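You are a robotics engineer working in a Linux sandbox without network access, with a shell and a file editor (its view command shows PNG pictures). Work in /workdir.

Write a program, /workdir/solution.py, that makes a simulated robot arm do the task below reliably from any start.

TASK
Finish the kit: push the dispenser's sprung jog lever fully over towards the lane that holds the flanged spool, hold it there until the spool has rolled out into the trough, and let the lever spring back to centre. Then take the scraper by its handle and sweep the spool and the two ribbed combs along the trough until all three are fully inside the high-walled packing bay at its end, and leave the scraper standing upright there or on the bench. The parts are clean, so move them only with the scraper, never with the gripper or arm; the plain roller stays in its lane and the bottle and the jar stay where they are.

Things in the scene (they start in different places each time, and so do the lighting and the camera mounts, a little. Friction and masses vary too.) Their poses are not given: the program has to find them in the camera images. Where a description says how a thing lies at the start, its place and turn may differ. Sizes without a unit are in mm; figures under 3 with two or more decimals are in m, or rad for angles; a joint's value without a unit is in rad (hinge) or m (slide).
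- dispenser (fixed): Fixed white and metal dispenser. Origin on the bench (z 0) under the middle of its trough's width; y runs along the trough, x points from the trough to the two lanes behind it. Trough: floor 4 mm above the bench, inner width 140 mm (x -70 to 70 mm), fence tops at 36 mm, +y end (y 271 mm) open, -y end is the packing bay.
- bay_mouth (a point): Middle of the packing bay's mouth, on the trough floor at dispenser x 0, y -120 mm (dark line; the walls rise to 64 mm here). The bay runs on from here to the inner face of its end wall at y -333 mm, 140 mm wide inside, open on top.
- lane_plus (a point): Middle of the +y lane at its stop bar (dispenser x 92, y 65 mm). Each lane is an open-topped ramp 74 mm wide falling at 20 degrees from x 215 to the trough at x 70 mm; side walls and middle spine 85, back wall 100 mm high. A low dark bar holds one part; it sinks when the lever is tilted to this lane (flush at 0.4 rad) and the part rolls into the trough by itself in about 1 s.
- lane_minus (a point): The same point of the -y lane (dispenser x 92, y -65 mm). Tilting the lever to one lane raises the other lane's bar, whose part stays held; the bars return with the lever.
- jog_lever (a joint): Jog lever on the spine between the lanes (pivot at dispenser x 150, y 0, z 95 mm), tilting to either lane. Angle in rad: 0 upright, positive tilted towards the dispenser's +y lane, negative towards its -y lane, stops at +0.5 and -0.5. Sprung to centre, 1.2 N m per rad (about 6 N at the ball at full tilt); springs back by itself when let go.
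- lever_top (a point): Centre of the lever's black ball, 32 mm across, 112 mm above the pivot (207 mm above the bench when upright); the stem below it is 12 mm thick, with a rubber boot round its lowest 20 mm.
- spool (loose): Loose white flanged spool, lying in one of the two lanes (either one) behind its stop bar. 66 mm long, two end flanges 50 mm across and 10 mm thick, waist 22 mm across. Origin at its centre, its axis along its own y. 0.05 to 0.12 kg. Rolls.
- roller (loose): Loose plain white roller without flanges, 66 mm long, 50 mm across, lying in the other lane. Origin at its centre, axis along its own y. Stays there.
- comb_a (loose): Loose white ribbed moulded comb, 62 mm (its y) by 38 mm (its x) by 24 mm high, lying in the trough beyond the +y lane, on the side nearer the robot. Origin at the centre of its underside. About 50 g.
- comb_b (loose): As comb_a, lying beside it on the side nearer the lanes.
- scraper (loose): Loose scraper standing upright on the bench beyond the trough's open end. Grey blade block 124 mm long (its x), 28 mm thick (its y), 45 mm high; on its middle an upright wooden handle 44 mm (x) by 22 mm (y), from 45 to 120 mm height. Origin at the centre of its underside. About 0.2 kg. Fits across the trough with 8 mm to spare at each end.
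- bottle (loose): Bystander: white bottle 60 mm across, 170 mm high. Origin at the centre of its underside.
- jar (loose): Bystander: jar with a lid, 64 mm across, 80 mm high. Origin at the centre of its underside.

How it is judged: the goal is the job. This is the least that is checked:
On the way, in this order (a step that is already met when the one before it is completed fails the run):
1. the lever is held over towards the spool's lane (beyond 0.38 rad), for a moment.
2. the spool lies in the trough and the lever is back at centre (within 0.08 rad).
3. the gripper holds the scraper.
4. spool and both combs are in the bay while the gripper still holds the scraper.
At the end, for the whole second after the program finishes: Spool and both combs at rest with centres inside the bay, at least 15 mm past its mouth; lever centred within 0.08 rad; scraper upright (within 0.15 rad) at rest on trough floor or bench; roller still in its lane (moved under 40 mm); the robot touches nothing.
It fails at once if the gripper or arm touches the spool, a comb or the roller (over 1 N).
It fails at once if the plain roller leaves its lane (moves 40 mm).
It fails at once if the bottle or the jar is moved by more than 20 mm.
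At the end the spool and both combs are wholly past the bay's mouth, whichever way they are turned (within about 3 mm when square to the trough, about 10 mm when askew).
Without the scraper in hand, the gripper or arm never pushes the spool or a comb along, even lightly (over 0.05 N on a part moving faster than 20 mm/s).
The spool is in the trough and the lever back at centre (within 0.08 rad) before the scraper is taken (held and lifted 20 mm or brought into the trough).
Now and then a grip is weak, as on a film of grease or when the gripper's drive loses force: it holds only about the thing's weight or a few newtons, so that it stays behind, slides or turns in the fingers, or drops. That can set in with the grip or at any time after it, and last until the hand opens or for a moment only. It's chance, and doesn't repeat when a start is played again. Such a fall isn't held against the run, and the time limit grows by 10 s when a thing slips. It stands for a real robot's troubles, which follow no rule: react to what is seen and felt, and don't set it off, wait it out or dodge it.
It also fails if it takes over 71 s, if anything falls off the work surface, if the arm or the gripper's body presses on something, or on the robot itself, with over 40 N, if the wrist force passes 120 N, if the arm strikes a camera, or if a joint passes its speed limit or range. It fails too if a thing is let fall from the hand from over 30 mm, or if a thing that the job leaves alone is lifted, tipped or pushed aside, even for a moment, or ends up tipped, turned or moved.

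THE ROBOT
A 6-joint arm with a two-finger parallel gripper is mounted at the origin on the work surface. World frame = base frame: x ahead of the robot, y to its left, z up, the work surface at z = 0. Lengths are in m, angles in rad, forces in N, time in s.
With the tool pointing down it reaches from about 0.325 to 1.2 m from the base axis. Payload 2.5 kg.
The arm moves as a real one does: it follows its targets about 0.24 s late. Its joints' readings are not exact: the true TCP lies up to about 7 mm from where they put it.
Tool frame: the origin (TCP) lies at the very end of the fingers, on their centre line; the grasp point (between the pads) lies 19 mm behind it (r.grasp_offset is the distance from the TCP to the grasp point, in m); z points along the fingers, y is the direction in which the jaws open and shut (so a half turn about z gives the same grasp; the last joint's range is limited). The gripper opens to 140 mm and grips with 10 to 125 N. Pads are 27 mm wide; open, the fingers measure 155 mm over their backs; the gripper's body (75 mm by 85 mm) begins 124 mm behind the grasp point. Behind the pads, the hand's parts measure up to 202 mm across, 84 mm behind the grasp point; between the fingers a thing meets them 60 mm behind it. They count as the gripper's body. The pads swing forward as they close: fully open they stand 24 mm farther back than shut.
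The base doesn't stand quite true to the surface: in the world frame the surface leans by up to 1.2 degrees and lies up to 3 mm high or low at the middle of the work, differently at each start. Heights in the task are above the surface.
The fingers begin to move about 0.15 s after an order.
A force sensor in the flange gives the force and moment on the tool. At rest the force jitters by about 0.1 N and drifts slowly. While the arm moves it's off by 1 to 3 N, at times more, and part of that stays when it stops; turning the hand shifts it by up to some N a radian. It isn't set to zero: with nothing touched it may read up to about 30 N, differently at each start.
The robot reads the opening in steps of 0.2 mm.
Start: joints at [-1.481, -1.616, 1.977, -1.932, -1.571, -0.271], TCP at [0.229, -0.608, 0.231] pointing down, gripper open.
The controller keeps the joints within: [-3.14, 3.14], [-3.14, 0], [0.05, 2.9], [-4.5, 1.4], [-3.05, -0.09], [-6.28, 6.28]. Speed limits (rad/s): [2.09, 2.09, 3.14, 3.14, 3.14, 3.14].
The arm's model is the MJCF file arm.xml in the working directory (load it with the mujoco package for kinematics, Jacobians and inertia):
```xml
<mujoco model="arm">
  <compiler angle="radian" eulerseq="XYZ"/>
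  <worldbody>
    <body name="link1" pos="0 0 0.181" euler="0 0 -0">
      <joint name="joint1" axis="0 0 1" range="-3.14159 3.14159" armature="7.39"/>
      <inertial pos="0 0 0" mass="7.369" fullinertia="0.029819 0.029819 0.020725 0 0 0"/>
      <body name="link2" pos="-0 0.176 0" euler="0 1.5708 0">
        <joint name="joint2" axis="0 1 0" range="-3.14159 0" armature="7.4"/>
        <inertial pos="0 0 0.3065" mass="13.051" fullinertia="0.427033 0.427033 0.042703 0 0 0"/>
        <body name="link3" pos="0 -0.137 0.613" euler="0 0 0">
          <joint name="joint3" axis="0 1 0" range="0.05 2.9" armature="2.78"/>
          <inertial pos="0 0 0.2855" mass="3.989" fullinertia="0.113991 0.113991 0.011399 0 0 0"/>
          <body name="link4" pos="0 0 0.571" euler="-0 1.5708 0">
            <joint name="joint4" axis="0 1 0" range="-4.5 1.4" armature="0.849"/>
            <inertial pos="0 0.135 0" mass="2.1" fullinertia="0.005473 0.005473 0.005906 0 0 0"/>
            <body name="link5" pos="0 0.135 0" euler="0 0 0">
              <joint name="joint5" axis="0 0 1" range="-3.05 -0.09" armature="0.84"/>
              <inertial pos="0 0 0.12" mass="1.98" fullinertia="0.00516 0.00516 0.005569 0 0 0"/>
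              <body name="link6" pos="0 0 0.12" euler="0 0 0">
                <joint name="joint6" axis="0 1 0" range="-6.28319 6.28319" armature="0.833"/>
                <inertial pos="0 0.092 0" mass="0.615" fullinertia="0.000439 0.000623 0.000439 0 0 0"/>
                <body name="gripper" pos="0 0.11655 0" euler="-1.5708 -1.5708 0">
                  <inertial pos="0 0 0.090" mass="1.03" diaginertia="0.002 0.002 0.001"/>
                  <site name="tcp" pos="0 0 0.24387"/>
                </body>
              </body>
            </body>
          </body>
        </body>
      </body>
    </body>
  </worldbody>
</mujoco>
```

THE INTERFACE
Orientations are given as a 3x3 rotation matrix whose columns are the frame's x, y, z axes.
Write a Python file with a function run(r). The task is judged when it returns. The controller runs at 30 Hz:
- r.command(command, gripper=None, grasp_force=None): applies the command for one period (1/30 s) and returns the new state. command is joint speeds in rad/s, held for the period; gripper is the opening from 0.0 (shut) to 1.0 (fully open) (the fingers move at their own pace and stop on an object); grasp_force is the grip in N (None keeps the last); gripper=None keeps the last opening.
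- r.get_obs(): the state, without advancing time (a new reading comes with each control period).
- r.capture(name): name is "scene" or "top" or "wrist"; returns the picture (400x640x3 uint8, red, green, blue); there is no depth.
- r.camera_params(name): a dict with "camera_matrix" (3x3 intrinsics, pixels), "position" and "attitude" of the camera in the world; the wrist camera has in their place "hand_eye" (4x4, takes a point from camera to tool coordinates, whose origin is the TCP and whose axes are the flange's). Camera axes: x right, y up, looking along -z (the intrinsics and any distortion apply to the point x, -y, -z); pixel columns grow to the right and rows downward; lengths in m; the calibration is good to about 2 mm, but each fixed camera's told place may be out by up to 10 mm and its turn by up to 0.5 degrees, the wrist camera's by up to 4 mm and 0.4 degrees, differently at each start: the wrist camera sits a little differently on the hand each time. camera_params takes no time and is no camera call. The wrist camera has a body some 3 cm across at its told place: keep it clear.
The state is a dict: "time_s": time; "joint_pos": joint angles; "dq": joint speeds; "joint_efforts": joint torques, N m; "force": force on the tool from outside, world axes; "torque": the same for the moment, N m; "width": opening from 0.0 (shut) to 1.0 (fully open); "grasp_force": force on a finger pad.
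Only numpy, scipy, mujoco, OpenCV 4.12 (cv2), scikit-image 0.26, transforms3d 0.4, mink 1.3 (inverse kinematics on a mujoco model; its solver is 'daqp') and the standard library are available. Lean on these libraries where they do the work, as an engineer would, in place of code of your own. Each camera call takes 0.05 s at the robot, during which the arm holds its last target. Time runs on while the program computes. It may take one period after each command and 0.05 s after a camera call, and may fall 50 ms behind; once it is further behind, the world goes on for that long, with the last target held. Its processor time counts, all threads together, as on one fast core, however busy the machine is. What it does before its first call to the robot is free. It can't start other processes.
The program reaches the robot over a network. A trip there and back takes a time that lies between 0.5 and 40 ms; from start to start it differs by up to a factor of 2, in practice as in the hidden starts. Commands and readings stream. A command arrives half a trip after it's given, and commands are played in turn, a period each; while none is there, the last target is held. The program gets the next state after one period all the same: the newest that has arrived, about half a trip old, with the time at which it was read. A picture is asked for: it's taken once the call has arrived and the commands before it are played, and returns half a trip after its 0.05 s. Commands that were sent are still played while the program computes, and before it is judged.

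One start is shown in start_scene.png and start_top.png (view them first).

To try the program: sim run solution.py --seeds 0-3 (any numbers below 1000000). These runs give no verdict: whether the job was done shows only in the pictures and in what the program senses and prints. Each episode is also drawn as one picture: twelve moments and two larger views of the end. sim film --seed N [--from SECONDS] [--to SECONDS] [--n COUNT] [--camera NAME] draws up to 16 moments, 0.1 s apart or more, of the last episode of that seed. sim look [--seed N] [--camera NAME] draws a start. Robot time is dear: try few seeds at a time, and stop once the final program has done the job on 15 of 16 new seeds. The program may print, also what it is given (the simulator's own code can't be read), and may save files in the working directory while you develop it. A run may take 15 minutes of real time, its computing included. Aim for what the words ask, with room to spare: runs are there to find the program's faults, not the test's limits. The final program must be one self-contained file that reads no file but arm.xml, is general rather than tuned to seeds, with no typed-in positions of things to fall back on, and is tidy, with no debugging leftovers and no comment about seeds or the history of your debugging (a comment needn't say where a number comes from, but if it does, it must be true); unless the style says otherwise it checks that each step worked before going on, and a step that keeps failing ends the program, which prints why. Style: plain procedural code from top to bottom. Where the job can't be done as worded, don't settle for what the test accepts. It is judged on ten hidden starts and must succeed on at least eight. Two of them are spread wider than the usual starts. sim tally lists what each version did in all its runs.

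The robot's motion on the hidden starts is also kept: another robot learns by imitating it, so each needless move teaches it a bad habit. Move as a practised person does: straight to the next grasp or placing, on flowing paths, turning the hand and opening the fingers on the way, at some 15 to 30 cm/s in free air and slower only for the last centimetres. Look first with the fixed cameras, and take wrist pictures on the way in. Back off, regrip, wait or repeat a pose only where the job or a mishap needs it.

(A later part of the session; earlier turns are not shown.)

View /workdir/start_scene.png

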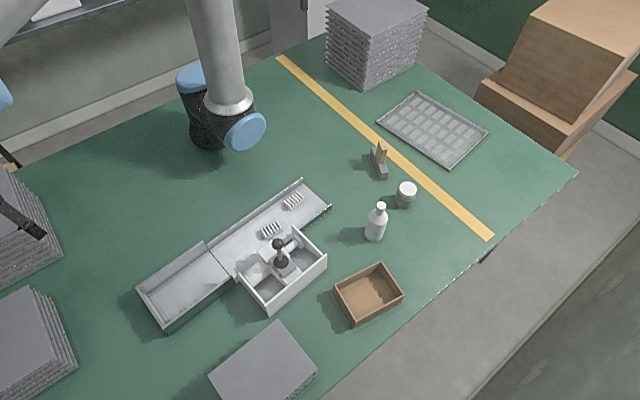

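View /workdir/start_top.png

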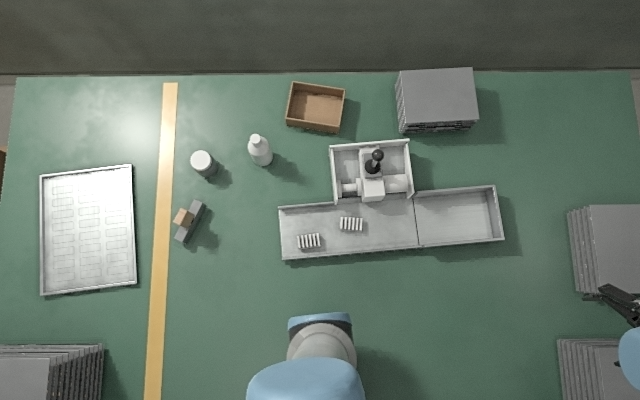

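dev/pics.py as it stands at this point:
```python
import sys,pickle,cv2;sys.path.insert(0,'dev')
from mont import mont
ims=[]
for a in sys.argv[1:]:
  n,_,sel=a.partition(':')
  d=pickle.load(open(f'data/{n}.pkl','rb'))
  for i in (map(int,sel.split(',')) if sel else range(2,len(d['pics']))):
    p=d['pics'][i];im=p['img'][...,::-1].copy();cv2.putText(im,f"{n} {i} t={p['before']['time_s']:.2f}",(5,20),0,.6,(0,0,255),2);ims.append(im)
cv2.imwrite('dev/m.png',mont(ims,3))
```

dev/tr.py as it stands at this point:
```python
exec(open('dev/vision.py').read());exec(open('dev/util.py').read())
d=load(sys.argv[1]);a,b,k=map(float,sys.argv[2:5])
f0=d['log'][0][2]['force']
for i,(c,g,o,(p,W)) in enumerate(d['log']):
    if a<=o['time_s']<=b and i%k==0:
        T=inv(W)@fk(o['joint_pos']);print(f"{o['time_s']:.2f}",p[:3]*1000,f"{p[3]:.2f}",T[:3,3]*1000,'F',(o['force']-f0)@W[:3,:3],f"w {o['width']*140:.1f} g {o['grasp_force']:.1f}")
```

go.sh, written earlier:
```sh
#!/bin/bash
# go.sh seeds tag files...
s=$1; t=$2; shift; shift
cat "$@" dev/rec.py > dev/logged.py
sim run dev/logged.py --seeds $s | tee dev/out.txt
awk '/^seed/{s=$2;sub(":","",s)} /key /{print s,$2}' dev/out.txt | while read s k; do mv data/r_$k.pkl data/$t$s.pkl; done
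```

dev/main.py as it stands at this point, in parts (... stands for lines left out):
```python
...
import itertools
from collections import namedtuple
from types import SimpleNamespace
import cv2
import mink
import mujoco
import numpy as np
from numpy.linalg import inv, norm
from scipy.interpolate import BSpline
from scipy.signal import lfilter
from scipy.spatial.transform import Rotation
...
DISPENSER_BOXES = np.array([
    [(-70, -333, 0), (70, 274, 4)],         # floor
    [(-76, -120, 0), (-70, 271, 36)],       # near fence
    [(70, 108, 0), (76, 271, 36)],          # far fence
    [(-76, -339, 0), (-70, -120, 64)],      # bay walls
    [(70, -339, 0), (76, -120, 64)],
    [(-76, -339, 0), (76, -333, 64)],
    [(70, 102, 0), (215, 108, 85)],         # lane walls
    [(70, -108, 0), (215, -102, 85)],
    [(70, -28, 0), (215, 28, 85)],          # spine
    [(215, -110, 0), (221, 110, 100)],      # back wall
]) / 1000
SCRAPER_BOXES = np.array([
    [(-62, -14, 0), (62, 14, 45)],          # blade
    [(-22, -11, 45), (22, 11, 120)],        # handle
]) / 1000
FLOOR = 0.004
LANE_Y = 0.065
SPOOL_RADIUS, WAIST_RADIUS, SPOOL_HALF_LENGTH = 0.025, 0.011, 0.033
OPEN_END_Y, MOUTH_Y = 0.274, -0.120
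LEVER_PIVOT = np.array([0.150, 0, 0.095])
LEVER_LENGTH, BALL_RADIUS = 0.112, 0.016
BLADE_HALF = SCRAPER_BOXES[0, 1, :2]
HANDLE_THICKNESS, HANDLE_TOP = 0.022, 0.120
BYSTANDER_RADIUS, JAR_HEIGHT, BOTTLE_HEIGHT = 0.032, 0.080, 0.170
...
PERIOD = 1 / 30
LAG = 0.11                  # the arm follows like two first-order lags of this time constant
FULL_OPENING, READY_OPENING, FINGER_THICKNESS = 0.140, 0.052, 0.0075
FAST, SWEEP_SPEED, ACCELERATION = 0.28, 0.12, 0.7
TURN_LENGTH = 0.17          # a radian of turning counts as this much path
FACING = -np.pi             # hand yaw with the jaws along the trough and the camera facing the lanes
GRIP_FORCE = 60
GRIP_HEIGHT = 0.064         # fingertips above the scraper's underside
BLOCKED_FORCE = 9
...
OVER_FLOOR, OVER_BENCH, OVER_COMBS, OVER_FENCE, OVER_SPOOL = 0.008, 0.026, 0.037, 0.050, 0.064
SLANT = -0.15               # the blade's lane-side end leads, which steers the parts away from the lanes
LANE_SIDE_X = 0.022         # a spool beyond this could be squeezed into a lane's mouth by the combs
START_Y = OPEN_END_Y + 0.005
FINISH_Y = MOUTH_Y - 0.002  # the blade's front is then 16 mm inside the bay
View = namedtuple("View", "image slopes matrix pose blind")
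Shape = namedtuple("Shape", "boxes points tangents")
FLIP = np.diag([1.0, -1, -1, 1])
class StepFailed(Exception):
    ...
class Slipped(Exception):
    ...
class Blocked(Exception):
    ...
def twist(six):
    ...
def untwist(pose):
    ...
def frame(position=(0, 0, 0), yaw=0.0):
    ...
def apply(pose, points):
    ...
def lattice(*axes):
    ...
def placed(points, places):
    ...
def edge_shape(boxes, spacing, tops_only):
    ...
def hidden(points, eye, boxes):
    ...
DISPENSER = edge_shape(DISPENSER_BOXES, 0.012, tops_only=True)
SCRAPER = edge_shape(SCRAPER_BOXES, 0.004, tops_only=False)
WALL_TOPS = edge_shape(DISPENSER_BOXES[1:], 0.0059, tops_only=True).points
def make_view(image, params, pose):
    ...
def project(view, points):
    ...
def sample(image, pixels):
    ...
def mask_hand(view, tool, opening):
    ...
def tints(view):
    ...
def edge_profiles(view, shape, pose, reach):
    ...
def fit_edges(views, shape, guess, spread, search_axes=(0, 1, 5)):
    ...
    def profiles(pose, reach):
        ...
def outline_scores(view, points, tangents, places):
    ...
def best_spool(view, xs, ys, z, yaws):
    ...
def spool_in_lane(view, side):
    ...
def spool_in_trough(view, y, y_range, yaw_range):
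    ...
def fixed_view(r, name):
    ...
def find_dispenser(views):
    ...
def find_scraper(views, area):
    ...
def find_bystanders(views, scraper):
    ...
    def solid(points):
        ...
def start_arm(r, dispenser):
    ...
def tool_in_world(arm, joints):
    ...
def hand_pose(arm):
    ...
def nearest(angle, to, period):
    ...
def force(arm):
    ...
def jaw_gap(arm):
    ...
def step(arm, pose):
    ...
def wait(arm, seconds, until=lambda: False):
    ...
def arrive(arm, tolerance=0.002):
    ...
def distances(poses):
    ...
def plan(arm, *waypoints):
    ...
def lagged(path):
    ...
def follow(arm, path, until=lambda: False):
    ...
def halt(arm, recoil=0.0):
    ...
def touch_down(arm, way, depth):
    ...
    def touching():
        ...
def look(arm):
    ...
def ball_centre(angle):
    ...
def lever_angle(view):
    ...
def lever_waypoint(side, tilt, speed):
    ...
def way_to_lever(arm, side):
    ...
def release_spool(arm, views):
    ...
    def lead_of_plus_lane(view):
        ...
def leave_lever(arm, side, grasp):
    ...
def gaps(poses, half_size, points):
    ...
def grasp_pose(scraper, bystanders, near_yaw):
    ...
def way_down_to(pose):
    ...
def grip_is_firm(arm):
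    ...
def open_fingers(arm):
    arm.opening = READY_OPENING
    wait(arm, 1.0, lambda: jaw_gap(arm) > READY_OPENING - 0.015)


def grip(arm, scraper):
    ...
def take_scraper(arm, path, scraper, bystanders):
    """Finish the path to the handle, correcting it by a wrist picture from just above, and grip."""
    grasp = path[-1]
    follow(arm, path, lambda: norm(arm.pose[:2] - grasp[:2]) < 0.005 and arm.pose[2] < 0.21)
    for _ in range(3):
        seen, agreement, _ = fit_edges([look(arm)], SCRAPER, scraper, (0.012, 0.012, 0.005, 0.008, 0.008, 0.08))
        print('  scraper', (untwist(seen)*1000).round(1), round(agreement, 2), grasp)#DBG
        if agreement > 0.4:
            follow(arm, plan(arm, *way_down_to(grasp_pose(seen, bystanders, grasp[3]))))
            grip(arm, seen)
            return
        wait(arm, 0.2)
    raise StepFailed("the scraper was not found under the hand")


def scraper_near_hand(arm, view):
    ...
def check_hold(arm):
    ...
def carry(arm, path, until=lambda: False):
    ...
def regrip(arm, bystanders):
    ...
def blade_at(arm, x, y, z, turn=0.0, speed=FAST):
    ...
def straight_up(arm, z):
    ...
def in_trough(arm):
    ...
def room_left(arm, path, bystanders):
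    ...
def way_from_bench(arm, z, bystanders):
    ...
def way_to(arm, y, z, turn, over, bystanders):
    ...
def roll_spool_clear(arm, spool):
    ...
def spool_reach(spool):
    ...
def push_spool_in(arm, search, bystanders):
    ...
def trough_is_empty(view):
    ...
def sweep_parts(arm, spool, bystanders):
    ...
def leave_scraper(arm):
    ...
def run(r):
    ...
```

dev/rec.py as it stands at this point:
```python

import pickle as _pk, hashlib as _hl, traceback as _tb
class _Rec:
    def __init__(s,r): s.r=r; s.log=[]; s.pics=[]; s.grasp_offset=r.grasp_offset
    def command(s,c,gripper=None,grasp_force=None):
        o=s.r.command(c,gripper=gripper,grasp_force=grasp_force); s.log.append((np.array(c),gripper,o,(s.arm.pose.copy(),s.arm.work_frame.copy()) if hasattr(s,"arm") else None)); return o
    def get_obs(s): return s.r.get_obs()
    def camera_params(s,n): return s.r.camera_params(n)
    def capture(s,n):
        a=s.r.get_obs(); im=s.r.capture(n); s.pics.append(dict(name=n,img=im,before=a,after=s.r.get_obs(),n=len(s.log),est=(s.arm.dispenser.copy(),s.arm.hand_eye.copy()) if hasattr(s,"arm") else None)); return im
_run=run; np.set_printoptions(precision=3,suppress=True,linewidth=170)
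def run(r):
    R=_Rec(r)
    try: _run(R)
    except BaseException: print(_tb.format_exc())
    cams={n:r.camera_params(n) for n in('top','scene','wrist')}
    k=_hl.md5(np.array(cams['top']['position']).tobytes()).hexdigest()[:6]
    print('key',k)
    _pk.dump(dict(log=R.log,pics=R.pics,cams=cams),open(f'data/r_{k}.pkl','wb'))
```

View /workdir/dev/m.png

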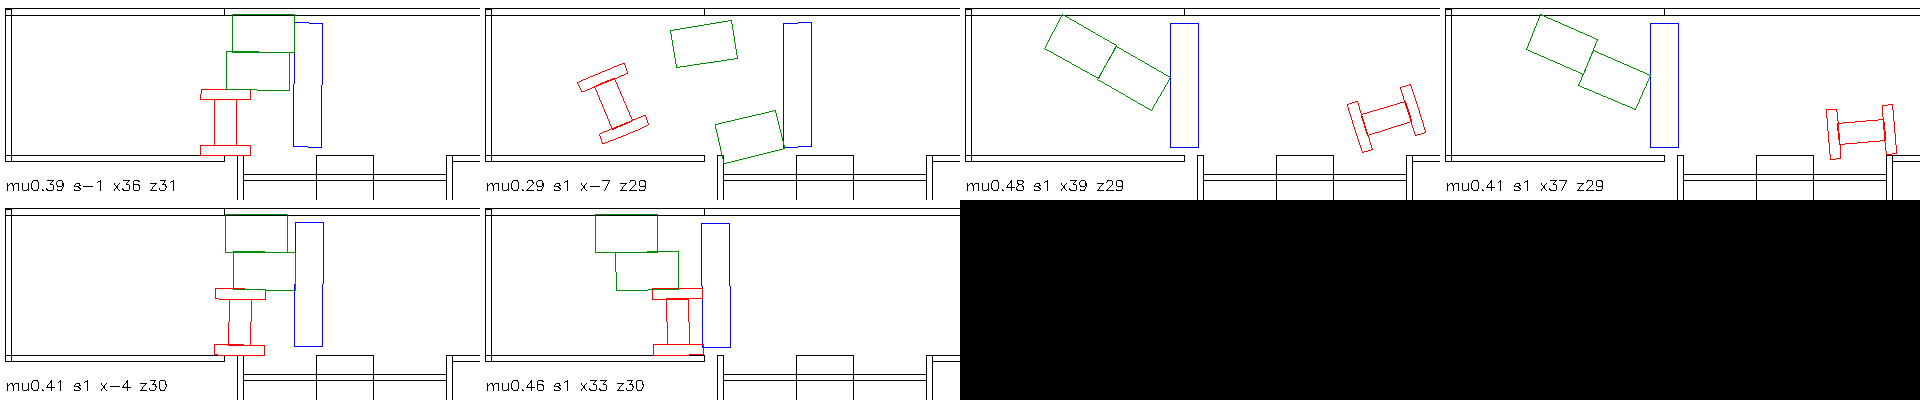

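```bash
cd /workdir; python - <<'E'
s=open('dev/main.py').read()
s=s.replace("    grasp = path[-1]\n","    grasp = path[-1]\n    arm.opening = READY_OPENING\n")
s=s.replace("        if agreement > 0.4:\n            follow(arm, plan(arm, *way_down_to","        if agreement > 0.4 and jaw_gap(arm) > READY_OPENING - 0.005:\n            follow(arm, plan(arm, *way_down_to")
s=s.replace("    arm.opening = READY_OPENING\n    follow(arm, path, lambda: norm","    path = follow(arm, path, lambda: norm(arm.pose[:2] - grasp[:2]) < 0.15)\n    arm.opening = READY_OPENING\n    follow(arm, path, lambda: norm")
open('dev/main.py','w').write(s)
s=open('dev/rec.py').read()
s=s.replace("    cams={n:r.camera_params(n) for n in('top','scene','wrist')}\n","").replace("    R=_Rec(r)\n","    R=_Rec(r);cams={n:r.camera_params(n) for n in('top','scene','wrist')}\n").replace("_tb.format_exc()","_tb.format_exc()[-900:]")
open('dev/rec.py','w').write(s)
E
grep '^def ' dev/main.py | cut -d'(' -f1 | sort | uniq -d; wc -l dev/main.py; rm dev/m.png; timeout 1500 dev/go.sh 0 b dev/main.py; python dev/pics.py b0
```

View /workdir/dev/m.png

```text
984 dev/main.py
seed 0: ran (27.54 s, 0.57 s of it while the program computed)
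  peaks (forces smoothed over 0.04 s; joint_speed as a share of its limit): {'wrist_N': 26.32, 'joint_speed': 0.5}
  printed:
    0.4583 [0.15  0.355 0.17  0.255 0.26  0.17 ]
      lanes [0.236 0.664]
      lanes [0.32  0.492]
    t=2.82 look 0.86 [ 2.3 -5.   2.5  2.  -7.5 14.2] hand [  133.  -131.   245. -3078.]
      lanes [0.254 0.509]
    t=5.51 look 0.87 [ 0.6  0.5  0.7 -1.5 -2.7  0.4] hand [  151.   -33.   177. -3141.]
      lane 0.11802917087662752
      lever [-0.52  0.  ] 0.37 0.23
    t=6.37 look 0.81 [-0.8  1.2  0.4 -1.6 -0.3 -2.4] hand [  144.    41.   205. -3141.]
      lever [-0.02   0.001] 0.4 0.19
      spool [ 0.057 -0.063  0.029 -0.08 ] 0.38
    t=8.22 look 0.85 [-0.8  3.4  0.9  1.  -1.6 -0.7] hand [  -88.   429.   222. -2374.]
      scraper [-105.9  461.8    3.6    1.6    0.8  808.6] 0.75 [-0.108  0.458  0.068 -2.309]
      spool [ 0.057 -0.063  0.029  0.   ] 0.43
      way 0.037 0.07 [] 0.002167736997404764 0
    t=10.45 look 0.63 [-0.2  1.   1.   1.1 -1.6 -0.7] hand [  -67.   422.    98. -2624.]
      inhand [ 1.6 -1.4  1.1  0.8 19.7  2.6] 0.92 58.32793414592743 0.021327999999999996
    t=11.14 look 0.72 [ 0.1  1.  -0.6 -0.4  0.5 -0.3] hand [   -1.   298.   101. -3127.]
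      inhand [ 2.2  0.5 -0.9  4.   7.5  3.3] 0.83 58.36070537567139 0.021327999999999996
    t=11.84 look 0.70 [ 0.1 -0.4 -0.8 -0.5  0.2 -0.6] hand [    1.   168.   101. -3141.]
      inhand [ 2.4 -0.1 -0.8  3.6  6.2 -0.1] 0.84 58.35246205329895 0.021327999999999996
    t=12.10 look 0.74 [ 0.2  1.1 -0.2  2.   0.6 -0.4] hand [    1.   120.   101. -3141.]
      inhand [ 2.2  0.3 -1.5  5.2  4.   2. ] 0.84 58.35241913795471 0.021327999999999996
      spool [ 0.057 -0.064  0.029  0.   ] 0.44
      touch True 35.42216265957869 [-11.6 -11.7 -12.5  -9.7 -10.4 -12.1 -12.1 -10.3 -12.3 -12.9 -10.9 -10.5 -11.3 -10.3 -10.6  -9.8  -9.6 -11.3 -10.5  -9.9 -10.6 -10.8  -9.8 -10.8 -11.5 -10.8  -9.6 -10.3
     -10.4 -10.3 -11.2  -9.9  -9.9  -9.8 -10.8 -11.1 -11.3 -10.5 -10.8 -10.9 -10.4 -10.6 -10.8 -11.3 -11.1 -11.1 -11.4 -11.  -11.  -10.8 -10.6 -10.4 -10.7 -10.2 -10.2 -10.4
      -9.9 -10.1 -10.6 -10.5  -7.6]
    t=15.76 look 0.74 [-0.5  0.2  0.   0.6 -2.6 -4.4] hand [   -3.   -76.   108. -3141.]
      inhand [ 2.3  0.4 -0.5  6.6  7.4 -0. ] 0.89 58.35122466087341 0.021327999999999996
    t=16.46 look 0.74 [-0.6 -1.   0.1 -0.5 -1.2 -4.1] hand [    0.  -128.   109. -3141.]
      inhand [ 2.3 -0.   0.1  6.8  4.1  0.6] 0.92 58.5904061794281 0.021327999999999996
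    t=18.05 look 0.85 [-1.  -1.4  0.3 -0.1 -0.5 -2.7] hand [    0.  -212.   126. -3142.]
      inhand [ 2.4 -0.1 -0.7  6.9  6.   0.4] 0.9 58.58173370361328 0.021327999999999996
    t=18.74 look 0.71 [ 0.   0.5 -0.2  0.2 -2.4 -2.2] hand [    2.   -53.   121. -3142.]
      inhand [ 2.3  0.3 -1.3 10.4  4.9  2.2] 0.9 58.5920387506485 0.021327999999999996
    t=19.44 look 0.84 [ 0.4  3.1 -0.2  1.8  0.8  0.6] hand [    2.   124.   112. -3142.]
      inhand [ 2.1  0.1 -0.9  8.1  5.5  1.3] 0.85 58.59754979610443 0.021327999999999996
    t=20.13 look 0.61 [-0.1  0.4 -0.5 -0.2  0.2  0. ] hand [    1.   265.    93. -3142.]
      inhand [ 1.9 -0.6 -1.4  2.5  4.4  2.1] 0.86 58.59947919845581 0.021327999999999996
    t=21.49 look 0.68 [ 0.3  0.6  0.5  0.5 -0.   0.8] hand [    0.   141.    72. -3286.]
      inhand [ 1.9  0.8 -0.8  7.5  6.5  1.6] 0.76 58.666293025016785 0.021327999999999996
    t=22.86 look 0.80 [-0.2 -1.   0.8 -0.4 -1.7 -2.9] hand [    0.   -15.    72. -3281.]
      inhand [ 2.1  0.1 -0.9  9.   4.8  2.1] 0.81 58.67623150348663 0.021327999999999996
    t=24.05 look 0.71 [-0.2 -0.  -0.3  0.4 -0.9 -3.3] hand [   -0.  -119.    72. -3147.]
      inhand [ 1.9 -0.4 -3.3  4.8 -5.4 -0.6] 0.76 58.572914600372314 0.021327999999999996
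      touch False 0.6509949556859074 [-11.9 -11.8 -10.9 -10.5 -10.6 -10.3 -10.4 -10.6 -10.4 -10.3 -10.4 -10.  -10.4 -10.8 -10.3 -10.5 -10.  -10.3 -10.1 -10.2 -10.7 -10.7 -10.5 -10.8]
    t=26.11 look 0.83 [-0.4 -0.7  0.1 -0.9 -1.  -1.6] hand [    0.  -123.   162. -3142.]
      standing 0.7821782178217822
    Done: the spool and both combs are in the bay, and the scraper stands at its mouth.
    key 5caa10
seed 0 drawn, picture: /workdir/pics/film_25_0.png
1 run
```

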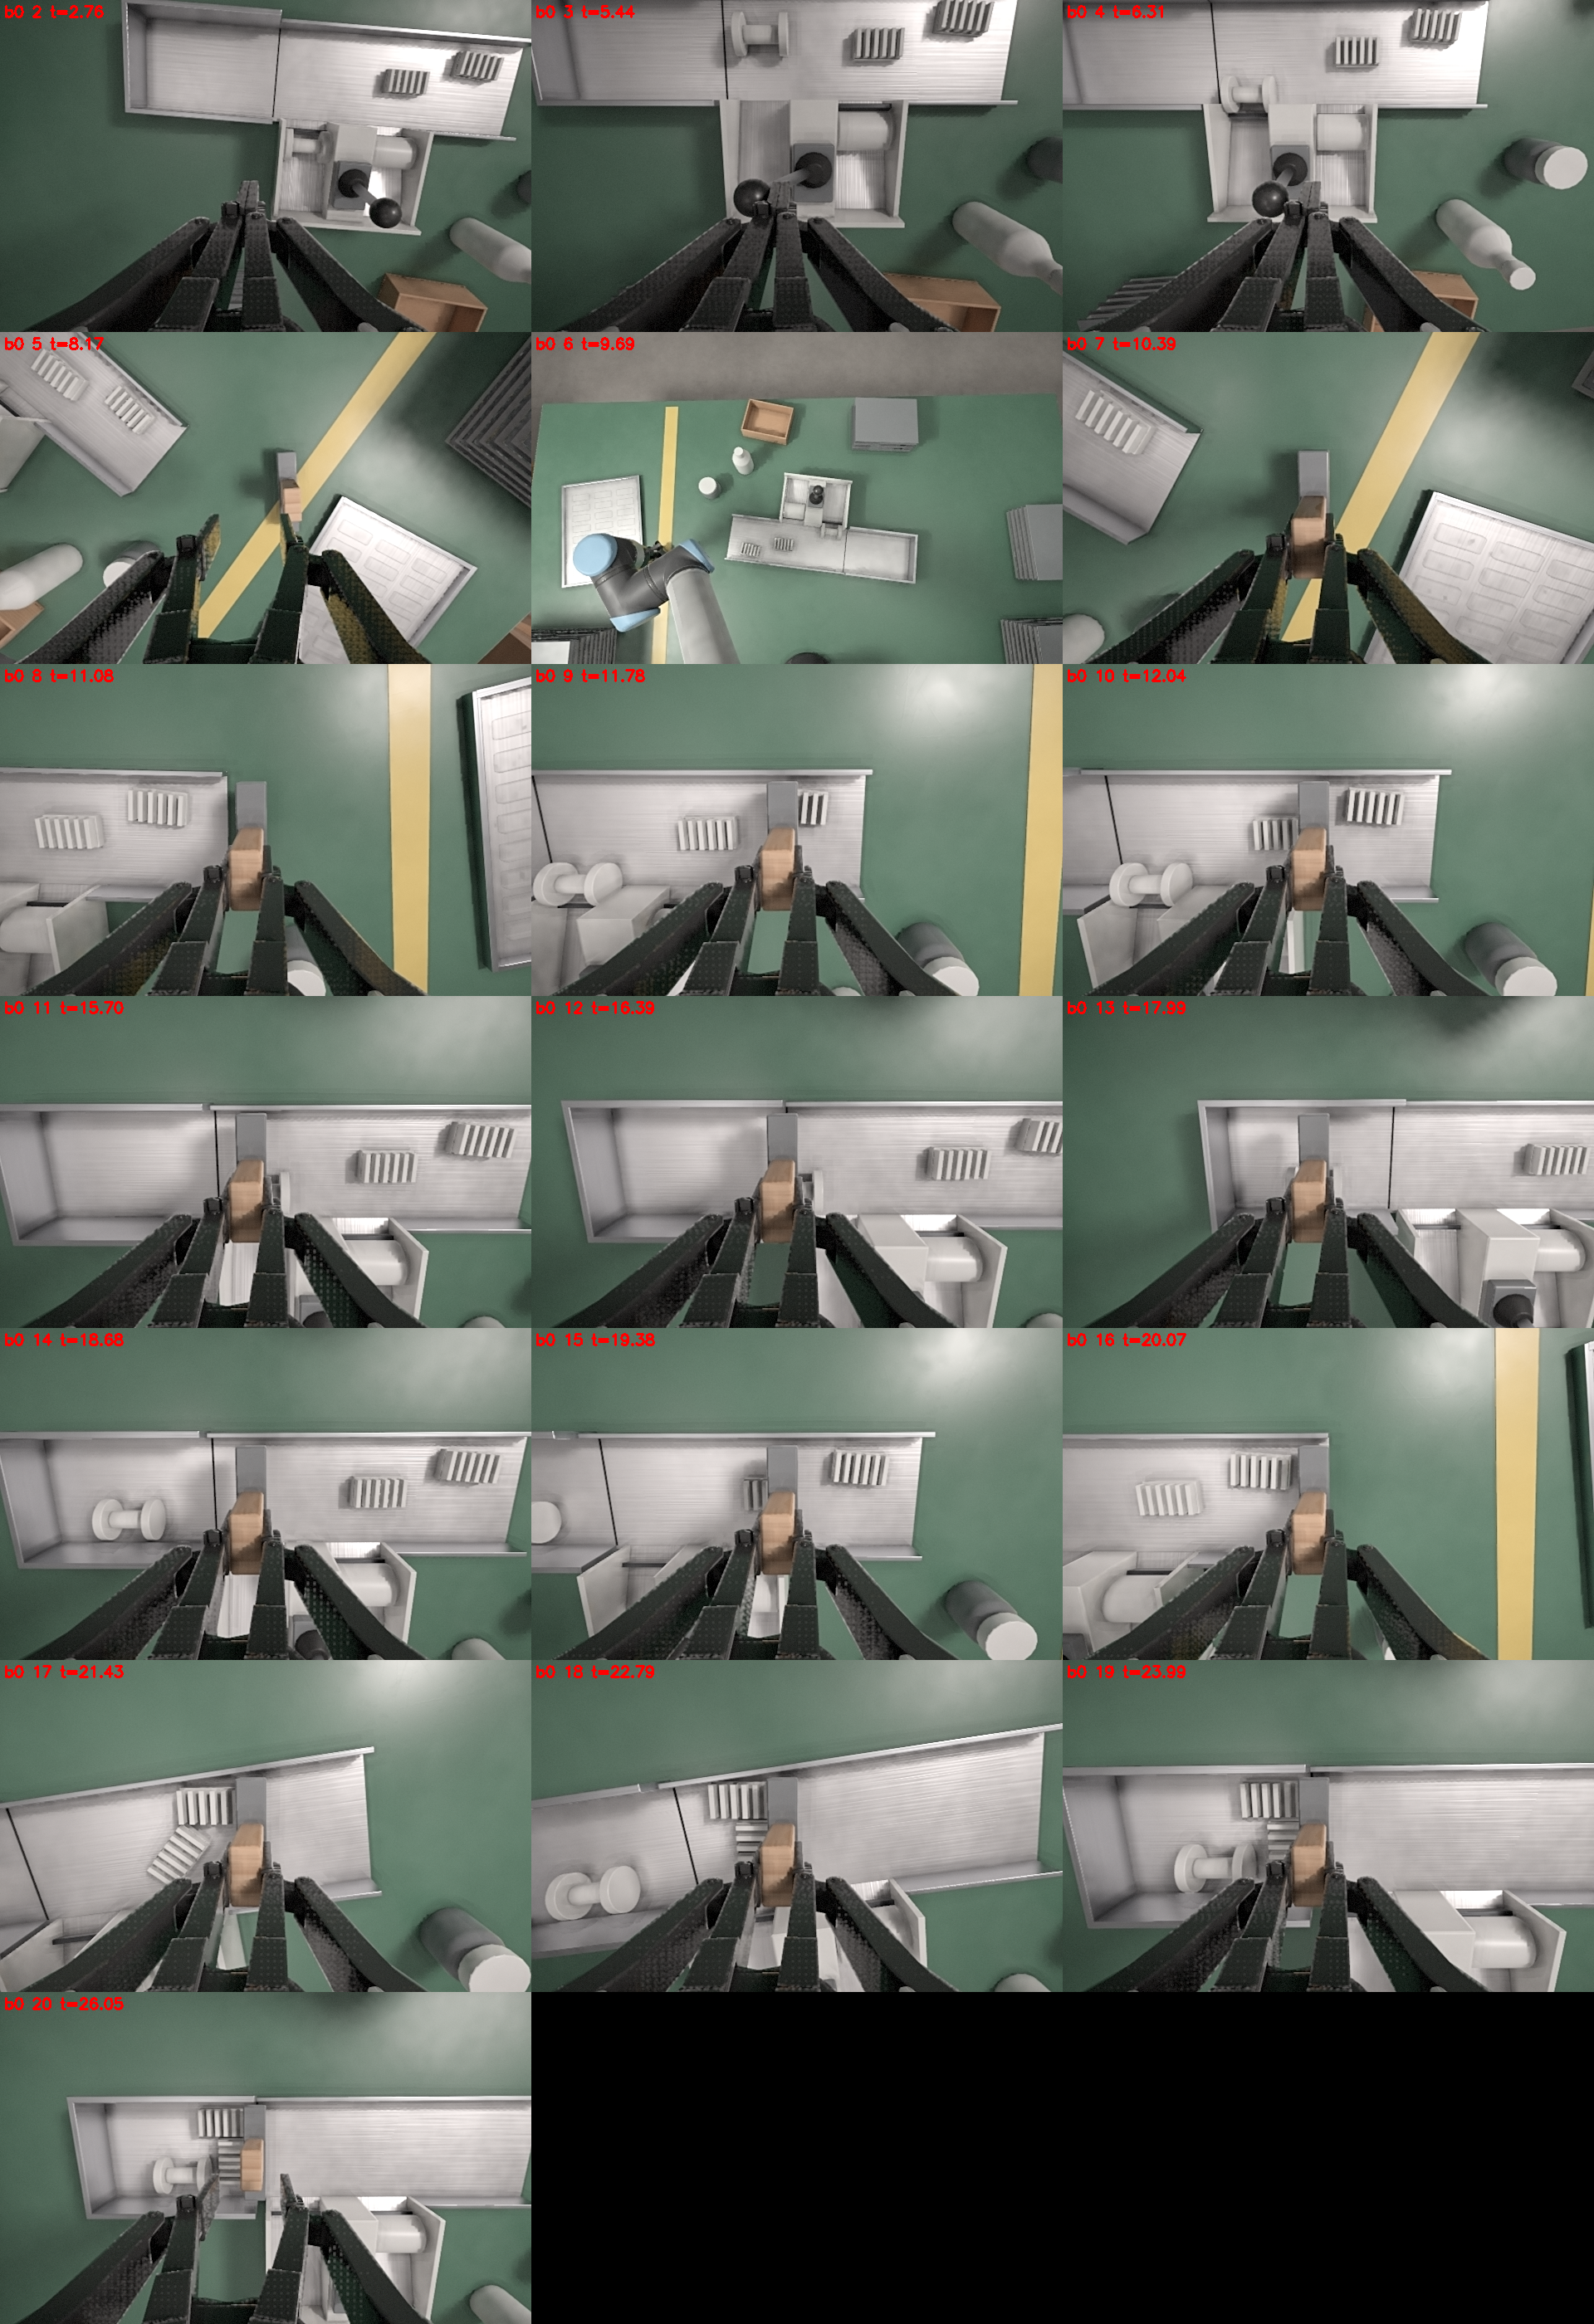

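```bash
cd /workdir; export OMP_NUM_THREADS=1 OPENBLAS_NUM_THREADS=1; sed -i "s/@W\[:3,:3\],f\"w/@W[:3,:3],'M',o['torque']@W[:3,:3]*10,f\"w/" dev/tr.py; python dev/tr.py b0 9.4 10.3 2; echo; python dev/tr.py b0 12.6 15.6 2; echo;  python dev/tr.py b0 22.4 25.6 3
```

```text
9.43 [-105.8  461.7   67.6] -2.33 [-105.8  461.7   72. ] F [ 5.4 -4.9 -0.1] M [ 1.3 -1.9  0.6] w 52.1 g 0.0
9.49 [-105.8  461.7   67.6] -2.33 [-105.8  461.7   70.3] F [ 5.7 -5.  -0.6] M [ 1.4 -2.3  0.8] w 52.1 g 0.0
9.56 [-105.8  461.7   67.6] -2.33 [-105.8  461.7   69.2] F [ 6.1 -4.9 -0.5] M [ 1.4 -2.2  0.7] w 51.1 g 0.0
9.62 [-105.8  461.7   67.6] -2.33 [-105.8  461.7   68.6] F [ 6.2 -4.9  0. ] M [ 1.4 -2.2  0.7] w 36.0 g 0.0
9.69 [-105.8  461.7   67.6] -2.33 [-105.8  461.8   68.3] F [ 5.  -6.   2.6] M [-1.   3.3  0.3] w 21.3 g 58.6
9.82 [-105.7  461.7   69.9] -2.33 [-105.4  462.1   68.4] F [ 4.1 -7.7 10.3] M [-6.3  7.2  1. ] w 21.3 g 59.5
9.89 [-105.1  461.    75.3] -2.34 [-105.5  462.    68.5] F [ 6.  -5.2 -0.7] M [ 2.6 -2.7  0.5] w 21.3 g 58.5
9.96 [-102.8  458.5   82.8] -2.36 [-105.8  461.5   69.3] F [ 5.3 -5.7 -3.2] M [ 1.4 -1.7  0.7] w 21.3 g 58.3
10.03 [-98.3 453.8  89.6] -2.39 [-105.4  460.8   72. ] F [ 4.6 -3.4 -4.6] M [ 2.3 -1.3  0.7] w 21.3 g 58.3
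10.09 [-91.3 446.3  95.3] -2.44 [-104.   459.4   76.2] F [ 5.7 -3.6 -2.4] M [ 2.9 -1.2  0.7] w 21.3 g 58.3
10.16 [-81.5 435.9  99.5] -2.52 [-101.2  456.6   81.3] F [ 4.4 -3.1 -3.6] M [ 3.  -0.9  0.7] w 21.3 g 58.4
10.22 [-69.4 422.9 101.9] -2.61 [-96.6 452.   86.5] F [ 3.3 -3.5 -2.1] M [ 3.1 -0.8  0.8] w 21.3 g 58.4
10.29 [-56.6 409.3 102.6] -2.71 [-89.9 445.2  91.2] F [ 5.  -4.6 -1.6] M [ 3.2 -0.8  0.8] w 21.3 g 58.4

12.60 [  0. -18. 128.] -3.14 [  0.7  31.6 118.3] F [ 5.4 -7.8 -1.4] M [ 0.6 -2.7  0.8] w 21.3 g 58.4
12.67 [  0.2 -31.8 128. ] -3.14 [  0.9  18.  121.5] F [  4.1 -10.2  -2.8] M [ 0.2 -2.8  0.8] w 21.3 g 58.4
12.73 [  0.8 -44.2 127.9] -3.14 [  1.    4.  123.8] F [  4.5 -10.4  -1.4] M [-0.4 -2.6  0.8] w 21.3 g 58.3
12.80 [  2.  -54.4 127.7] -3.14 [  1.2  -9.8 125.3] F [ 4.5 -9.3 -2.3] M [-0.6 -2.8  0.8] w 21.3 g 58.3
12.87 [  3.9 -61.2 127.5] -3.14 [  1.5 -22.8 126.2] F [  4.4 -10.5  -2.3] M [-1.3 -2.5  0.9] w 21.3 g 58.3
12.93 [  6.3 -64.4 127.2] -3.14 [  2.1 -34.5 126.7] F [  5.1 -10.8  -2.3] M [-1.8 -2.6  0.8] w 21.3 g 58.3
13.00 [ 10.  -64.7 126.4] -3.14 [  3.1 -44.1 126.9] F [  5.4 -11.1  -1.9] M [-2.  -2.5  0.8] w 21.3 g 58.3
13.07 [ 13.6 -64.7 123.4] -3.14 [  4.7 -51.2 126.9] F [ 5.4 -9.7 -1.8] M [-1.9 -2.4  0.8] w 21.3 g 58.3
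13.13 [ 15.  -64.7 118.8] -3.14 [  6.9 -56.2 126.3] F [  4.7 -10.6  -1.4] M [-1.6 -2.6  0.8] w 21.3 g 58.3
13.20 [ 15.  -64.7 114.5] -3.14 [  9.3 -59.4 124.8] F [  5.  -10.3  -1.4] M [-1.3 -3.1  0.8] w 21.3 g 58.3
13.27 [ 15.  -64.7 110.9] -3.14 [ 11.2 -61.4 122.3] F [  4.4 -10.1  -2.6] M [-1.1 -3.1  0.8] w 21.3 g 58.3
13.33 [ 15.  -64.7 108.2] -3.14 [ 12.5 -62.7 119.3] F [  4.4 -10.1  -2. ] M [-0.8 -2.7  0.7] w 21.3 g 58.3
13.40 [ 15.  -64.7 106.7] -3.14 [ 13.4 -63.5 116.1] F [ 4.6 -9.7 -2.4] M [-0.5 -2.7  0.7] w 21.3 g 58.3
13.47 [ 15.  -64.7 105.4] -3.14 [ 13.9 -63.9 113.1] F [ 4.  -9.6 -2.1] M [-0.5 -2.7  0.7] w 21.3 g 58.3
13.53 [ 15.  -64.7 104.3] -3.14 [ 14.3 -64.2 110.6] F [ 4.6 -8.7 -2.8] M [-0.3 -2.7  0.7] w 21.3 g 58.3
13.60 [ 15.  -64.7 103.2] -3.14 [ 14.5 -64.4 108.6] F [  5.2 -10.   -2.6] M [-0.5 -2.9  0.8] w 21.3 g 58.3
13.67 [ 15.  -64.7 102.2] -3.14 [ 14.6 -64.5 106.9] F [  5.3 -10.   -2.5] M [-0.4 -2.8  0.8] w 21.3 g 58.4
13.73 [ 15.  -64.7 101.2] -3.14 [ 14.7 -64.5 105.4] F [ 5.5 -9.7 -2.4] M [-0.4 -3.   0.8] w 21.3 g 58.3
13.80 [ 15.  -64.7 100.2] -3.14 [ 14.8 -64.6 104.1] F [  5.3 -10.2  -1.9] M [-0.3 -3.   0.9] w 21.3 g 58.3
13.87 [ 15.  -64.7  99.3] -3.14 [ 14.8 -64.6 102.9] F [ 4.6 -9.6 -1.7] M [-0.3 -2.8  0.8] w 21.3 g 58.4
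13.93 [ 15.  -64.7  98.4] -3.14 [ 14.8 -64.6 101.8] F [ 4.3 -9.9 -1.9] M [-0.4 -2.7  0.8] w 21.3 g 58.4
14.00 [ 15.  -64.7  98. ] -3.14 [ 14.8 -64.6 100.7] F [ 4.7 -9.1 -1.6] M [-0.2 -2.7  0.8] w 21.3 g 58.4
14.07 [ 15.  -64.7  98. ] -3.14 [ 14.8 -64.6  99.8] F [ 4.7 -9.1 -2. ] M [-0.3 -2.7  0.8] w 21.3 g 58.3
14.13 [ 14.9 -64.7  98.7] -3.14 [ 15.  -64.7  99.3] F [ 4.7 -8.5  4.1] M [ 4.1 -5.1  1. ] w 21.3 g 58.8
14.20 [ 14.8 -64.6  99.4] -3.14 [ 15.3 -64.7  99.2] F [ 5.  -7.9  5.7] M [ 7.2 -5.8  1.3] w 21.3 g 58.9
14.27 [ 12.5 -64.6  99.4] -3.14 [ 15.3 -64.7  99.2] F [ 4.7 -8.6  4.1] M [ 5.7 -5.4  1.2] w 21.3 g 58.8
14.33 [  7.5 -64.6  99.3] -3.14 [ 14.8 -64.7  99.3] F [ 5.3 -8.8  2.6] M [ 4.  -5.3  1.1] w 21.3 g 58.8
14.40 [  2.1 -64.6  99.3] -3.14 [ 13.4 -64.7  99.3] F [ 6.2 -9.8  1.3] M [ 3.3 -5.2  1.1] w 21.3 g 58.7
14.47 [ -3.2 -64.6  99.2] -3.14 [ 10.8 -64.7  99.3] F [ 6.1 -9.3  1.3] M [ 2.9 -5.   1.1] w 21.3 g 58.6
14.53 [ -8.5 -64.7  99.2] -3.14 [  7.3 -64.7  99.4] F [ 5.7 -8.9  1.1] M [ 2.8 -4.6  1.1] w 21.3 g 58.6
14.60 [-13.9 -64.7  99.1] -3.14 [  3.1 -64.7  99.4] F [ 5.6 -8.9  0.4] M [ 3.1 -4.6  1.1] w 21.3 g 58.6
14.67 [-19.2 -64.7  99. ] -3.14 [ -1.4 -64.7  99.4] F [ 5.6 -8.6  0.8] M [ 3.7 -4.7  1.1] w 21.3 g 58.6
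14.73 [-24.5 -64.7  99. ] -3.14 [ -6.3 -64.7  99.4] F [ 5.1 -9.3  1.1] M [ 3.6 -4.6  1.2] w 21.3 g 58.6
14.80 [-27.6 -64.7  98.9] -3.14 [-11.3 -64.7  99.3] F [ 5.4 -9.1  1.8] M [ 3.9 -4.7  1.3] w 21.3 g 58.6
14.87 [-28.2 -64.7  98.9] -3.14 [-16.1 -64.7  99.3] F [ 4.6 -9.4  1. ] M [ 4.4 -4.4  1.4] w 21.3 g 58.6
14.93 [-28.2 -64.7  98.9] -3.14 [-20.  -64.7  99.3] F [ 5.  -8.7  1.9] M [ 5.  -4.6  1.3] w 21.3 g 58.6
15.00 [-28.2 -64.7  98.9] -3.14 [-22.8 -64.7  99.3] F [ 4.4 -8.8  2.4] M [ 5.2 -4.7  1.5] w 21.3 g 58.6
15.07 [-28.2 -64.7  98.9] -3.14 [-24.7 -64.7  99.3] F [ 4.6 -8.6  3.5] M [ 5.3 -5.1  1.4] w 21.3 g 58.6
15.13 [-27.6 -64.7 101.1] -3.14 [-25.9 -64.7  99.3] F [ 4.1 -8.7  3.2] M [ 5.2 -5.2  1.4] w 21.3 g 58.6
15.20 [-23.6 -64.7 104.1] -3.14 [-26.7 -64.7  99.5] F [  4.7 -10.   -0.3] M [ 1.4 -3.3  1.1] w 21.3 g 58.5
15.27 [-15.8 -64.7 106.4] -3.14 [-26.8 -64.5 100.1] F [  4.3 -10.1  -2.7] M [-0.5 -1.3  0.9] w 21.3 g 58.4
15.33 [ -7.1 -65.2 107.9] -3.14 [-24.9 -64.6 101.5] F [ 3.6 -9.6 -3.2] M [-0.3 -1.2  0.8] w 21.3 g 58.4
15.40 [ -1.8 -67.2 108.7] -3.14 [-20.9 -64.7 103.3] F [  4.3 -10.   -2.3] M [-0.1 -1.8  0.8] w 21.3 g 58.4
15.47 [ -0.  -70.2 109. ] -3.14 [-15.9 -65.2 105. ] F [ 4.5 -9.5 -2.6] M [ 0.1 -2.7  0.6] w 21.3 g 58.4
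15.53 [  0.  -75.3 109. ] -3.14 [-11.1 -66.3 106.4] F [  5.1 -10.   -2.8] M [ 0.2 -3.6  0.8] w 21.3 g 58.4
15.60 [  0.  -80.4 109. ] -3.14 [ -7.4 -68.3 107.3] F [ 6.2 -9.8 -2.1] M [ 0.3 -3.6  0.7] w 21.3 g 58.4

22.46 [-0.1  3.9 72. ] -3.29 [ 0.1 32.  71.8] F [ 4.1 -9.4 -2.3] M [ 0.3 -2.7  0.7] w 21.3 g 58.7
22.56 [-0.1 -7.9 72. ] -3.28 [ 0.1 20.1 71.8] F [  4.7 -10.8  -2.4] M [ 0.2 -3.   0.8] w 21.3 g 58.7
22.66 [ -0.  -19.5  72. ] -3.28 [ 0.1  8.3 71.8] F [  4.  -10.5  -2. ] M [ 0.2 -2.8  0.8] w 21.3 g 58.7
22.76 [ -0.  -31.1  72. ] -3.28 [ 0.1 -3.5 71.8] F [ 3.9 -9.9 -1.1] M [ 0.3 -2.6  0.8] w 21.3 g 58.7
22.93 [ -0.  -42.5  72. ] -3.27 [  0.1 -21.7  71.8] F [  4.  -10.2  -1.9] M [-0.4 -2.8  0.8] w 21.3 g 58.7
23.02 [ -0.  -53.7  72. ] -3.27 [  0.1 -30.6  71.8] F [  3.5 -10.1  -2.9] M [ 0.5 -2.7  0.8] w 21.3 g 58.7
23.12 [ -0.  -64.7  72. ] -3.26 [  0.1 -40.1  71.8] F [ 4.  -9.5 -1.6] M [ 0.6 -2.6  0.7] w 21.3 g 58.7
23.23 [ -0.  -75.4  72. ] -3.25 [  0.1 -50.3  71.8] F [ 3.4 -9.4 -1.9] M [ 0.5 -2.6  0.7] w 21.3 g 58.7
23.32 [ -0.  -85.6  72. ] -3.23 [  0.1 -60.8  71.8] F [ 4.8 -9.6 -2.6] M [ 0.4 -2.9  0.8] w 21.3 g 58.7
23.43 [ -0.  -95.1  72. ] -3.20 [  0.1 -71.3  71.8] F [ 4.6 -9.5 -1.8] M [ 0.3 -2.7  0.7] w 21.3 g 58.6
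23.52 [  -0.  -103.5   72. ] -3.17 [  0.1 -81.3  71.8] F [ 5.1 -9.1 -3.5] M [ 0.2 -2.7  0.7] w 21.3 g 58.6
23.62 [  -0.  -111.2   72. ] -3.15 [  0.1 -90.8  71.8] F [ 5.3 -9.6 -2.4] M [ 0.2 -2.5  0.7] w 21.3 g 58.6
23.73 [  -0.  -118.5   72. ] -3.14 [  0.  -99.5  71.8] F [ 4.8 -9.9 -2. ] M [ 0.1 -2.7  0.8] w 21.3 g 58.6
23.82 [  -0.  -122.1   72. ] -3.14 [   0.  -107.6   71.8] F [ 6.4 -9.4 -2.2] M [ 0.1 -2.7  0.8] w 21.3 g 58.6
23.93 [   0.  -122.4   72. ] -3.14 [  -0.  -114.    71.8] F [  5.6 -10.2  -2.8] M [-0.3 -2.8  0.7] w 21.3 g 58.6
24.08 [   0.  -122.4   71.5] -3.14 [  -0.1 -119.5   71.8] F [ 5.4 -9.8 -3.3] M [ 0.  -2.9  0.8] w 21.3 g 58.6
24.18 [   0.  -122.4   70.1] -3.14 [  -0.1 -120.9   71.7] F [ 5.4 -9.6 -2.1] M [ 0.3 -3.   0.9] w 21.3 g 58.6
24.28 [   0.  -122.4   68.7] -3.14 [  -0.1 -121.6   71.1] F [ 6.  -9.4 -2.1] M [ 0.4 -3.   0.9] w 21.3 g 58.6
24.38 [   0.  -122.4   67.3] -3.14 [  -0.1 -121.9   70.1] F [  5.4 -10.1  -1.9] M [ 0.3 -2.9  0.8] w 21.3 g 58.6
24.48 [   0.  -122.4   65.9] -3.14 [  -0.1 -122.1   68.9] F [ 4.7 -9.8 -2.3] M [ 0.5 -2.6  0.7] w 21.3 g 58.6
24.58 [   0.  -122.4   64.5] -3.14 [  -0.1 -122.2   67.6] F [ 5.1 -9.  -1.5] M [ 0.7 -2.7  0.7] w 21.3 g 58.6
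24.68 [   0.  -122.4   64. ] -3.14 [  -0.1 -122.2   66.2] F [ 4.2 -8.8 -1.7] M [ 0.7 -2.4  0.6] w 21.3 g 58.6
24.78 [   0.  -122.4   64. ] -3.14 [  -0.2 -122.2   65.1] F [ 3.9 -9.1 -2. ] M [ 0.7 -2.5  0.7] w 21.3 g 58.6
24.88 [  -0.1 -122.3   64.3] -3.14 [  -0.2 -122.2   64.5] F [ 4.5 -9.2 -2. ] M [ 0.6 -2.5  0.7] w 21.3 g 58.6
24.98 [  -0.2 -122.2   64.7] -3.14 [  -0.2 -122.2   64.2] F [ 4.6 -9.6 -2.2] M [-0.2 -2.6  0.8] w 21.3 g 58.6
25.08 [  -0.2 -122.2   64.7] -3.14 [  -0.3 -122.2   64.3] F [ 4.5 -9.4 -2.6] M [-0.3 -2.6  0.8] w 21.3 g 58.7
25.18 [  -0.2 -122.2   64.7] -3.14 [  -0.2 -122.2   64.5] F [ 4.6 -9.8 -0.4] M [-0.5 -2.6  0.7] w 37.4 g 0.0
25.28 [  -0.2 -122.2   69.3] -3.14 [  -0.2 -122.2   64.7] F [  4.7 -10.   -0.3] M [-0.4 -2.5  0.7] w 51.8 g 0.0
25.38 [  -0.2 -122.2   81. ] -3.14 [  -0.3 -122.1   66.3] F [ 4.9 -9.7 -1.1] M [-0.4 -2.8  0.8] w 52.1 g 0.0
25.48 [  -0.2 -122.2   99.7] -3.14 [  -0.3 -122.1   71.6] F [ 5.1 -9.7 -0.9] M [-0.6 -2.6  0.8] w 52.1 g 0.0
25.58 [  -0.2 -122.2  124.8] -3.14 [  -0.2 -122.2   82.2] F [  7.  -10.1  -2.4] M [-0.4 -2.9  0.9] w 52.1 g 0.0
```

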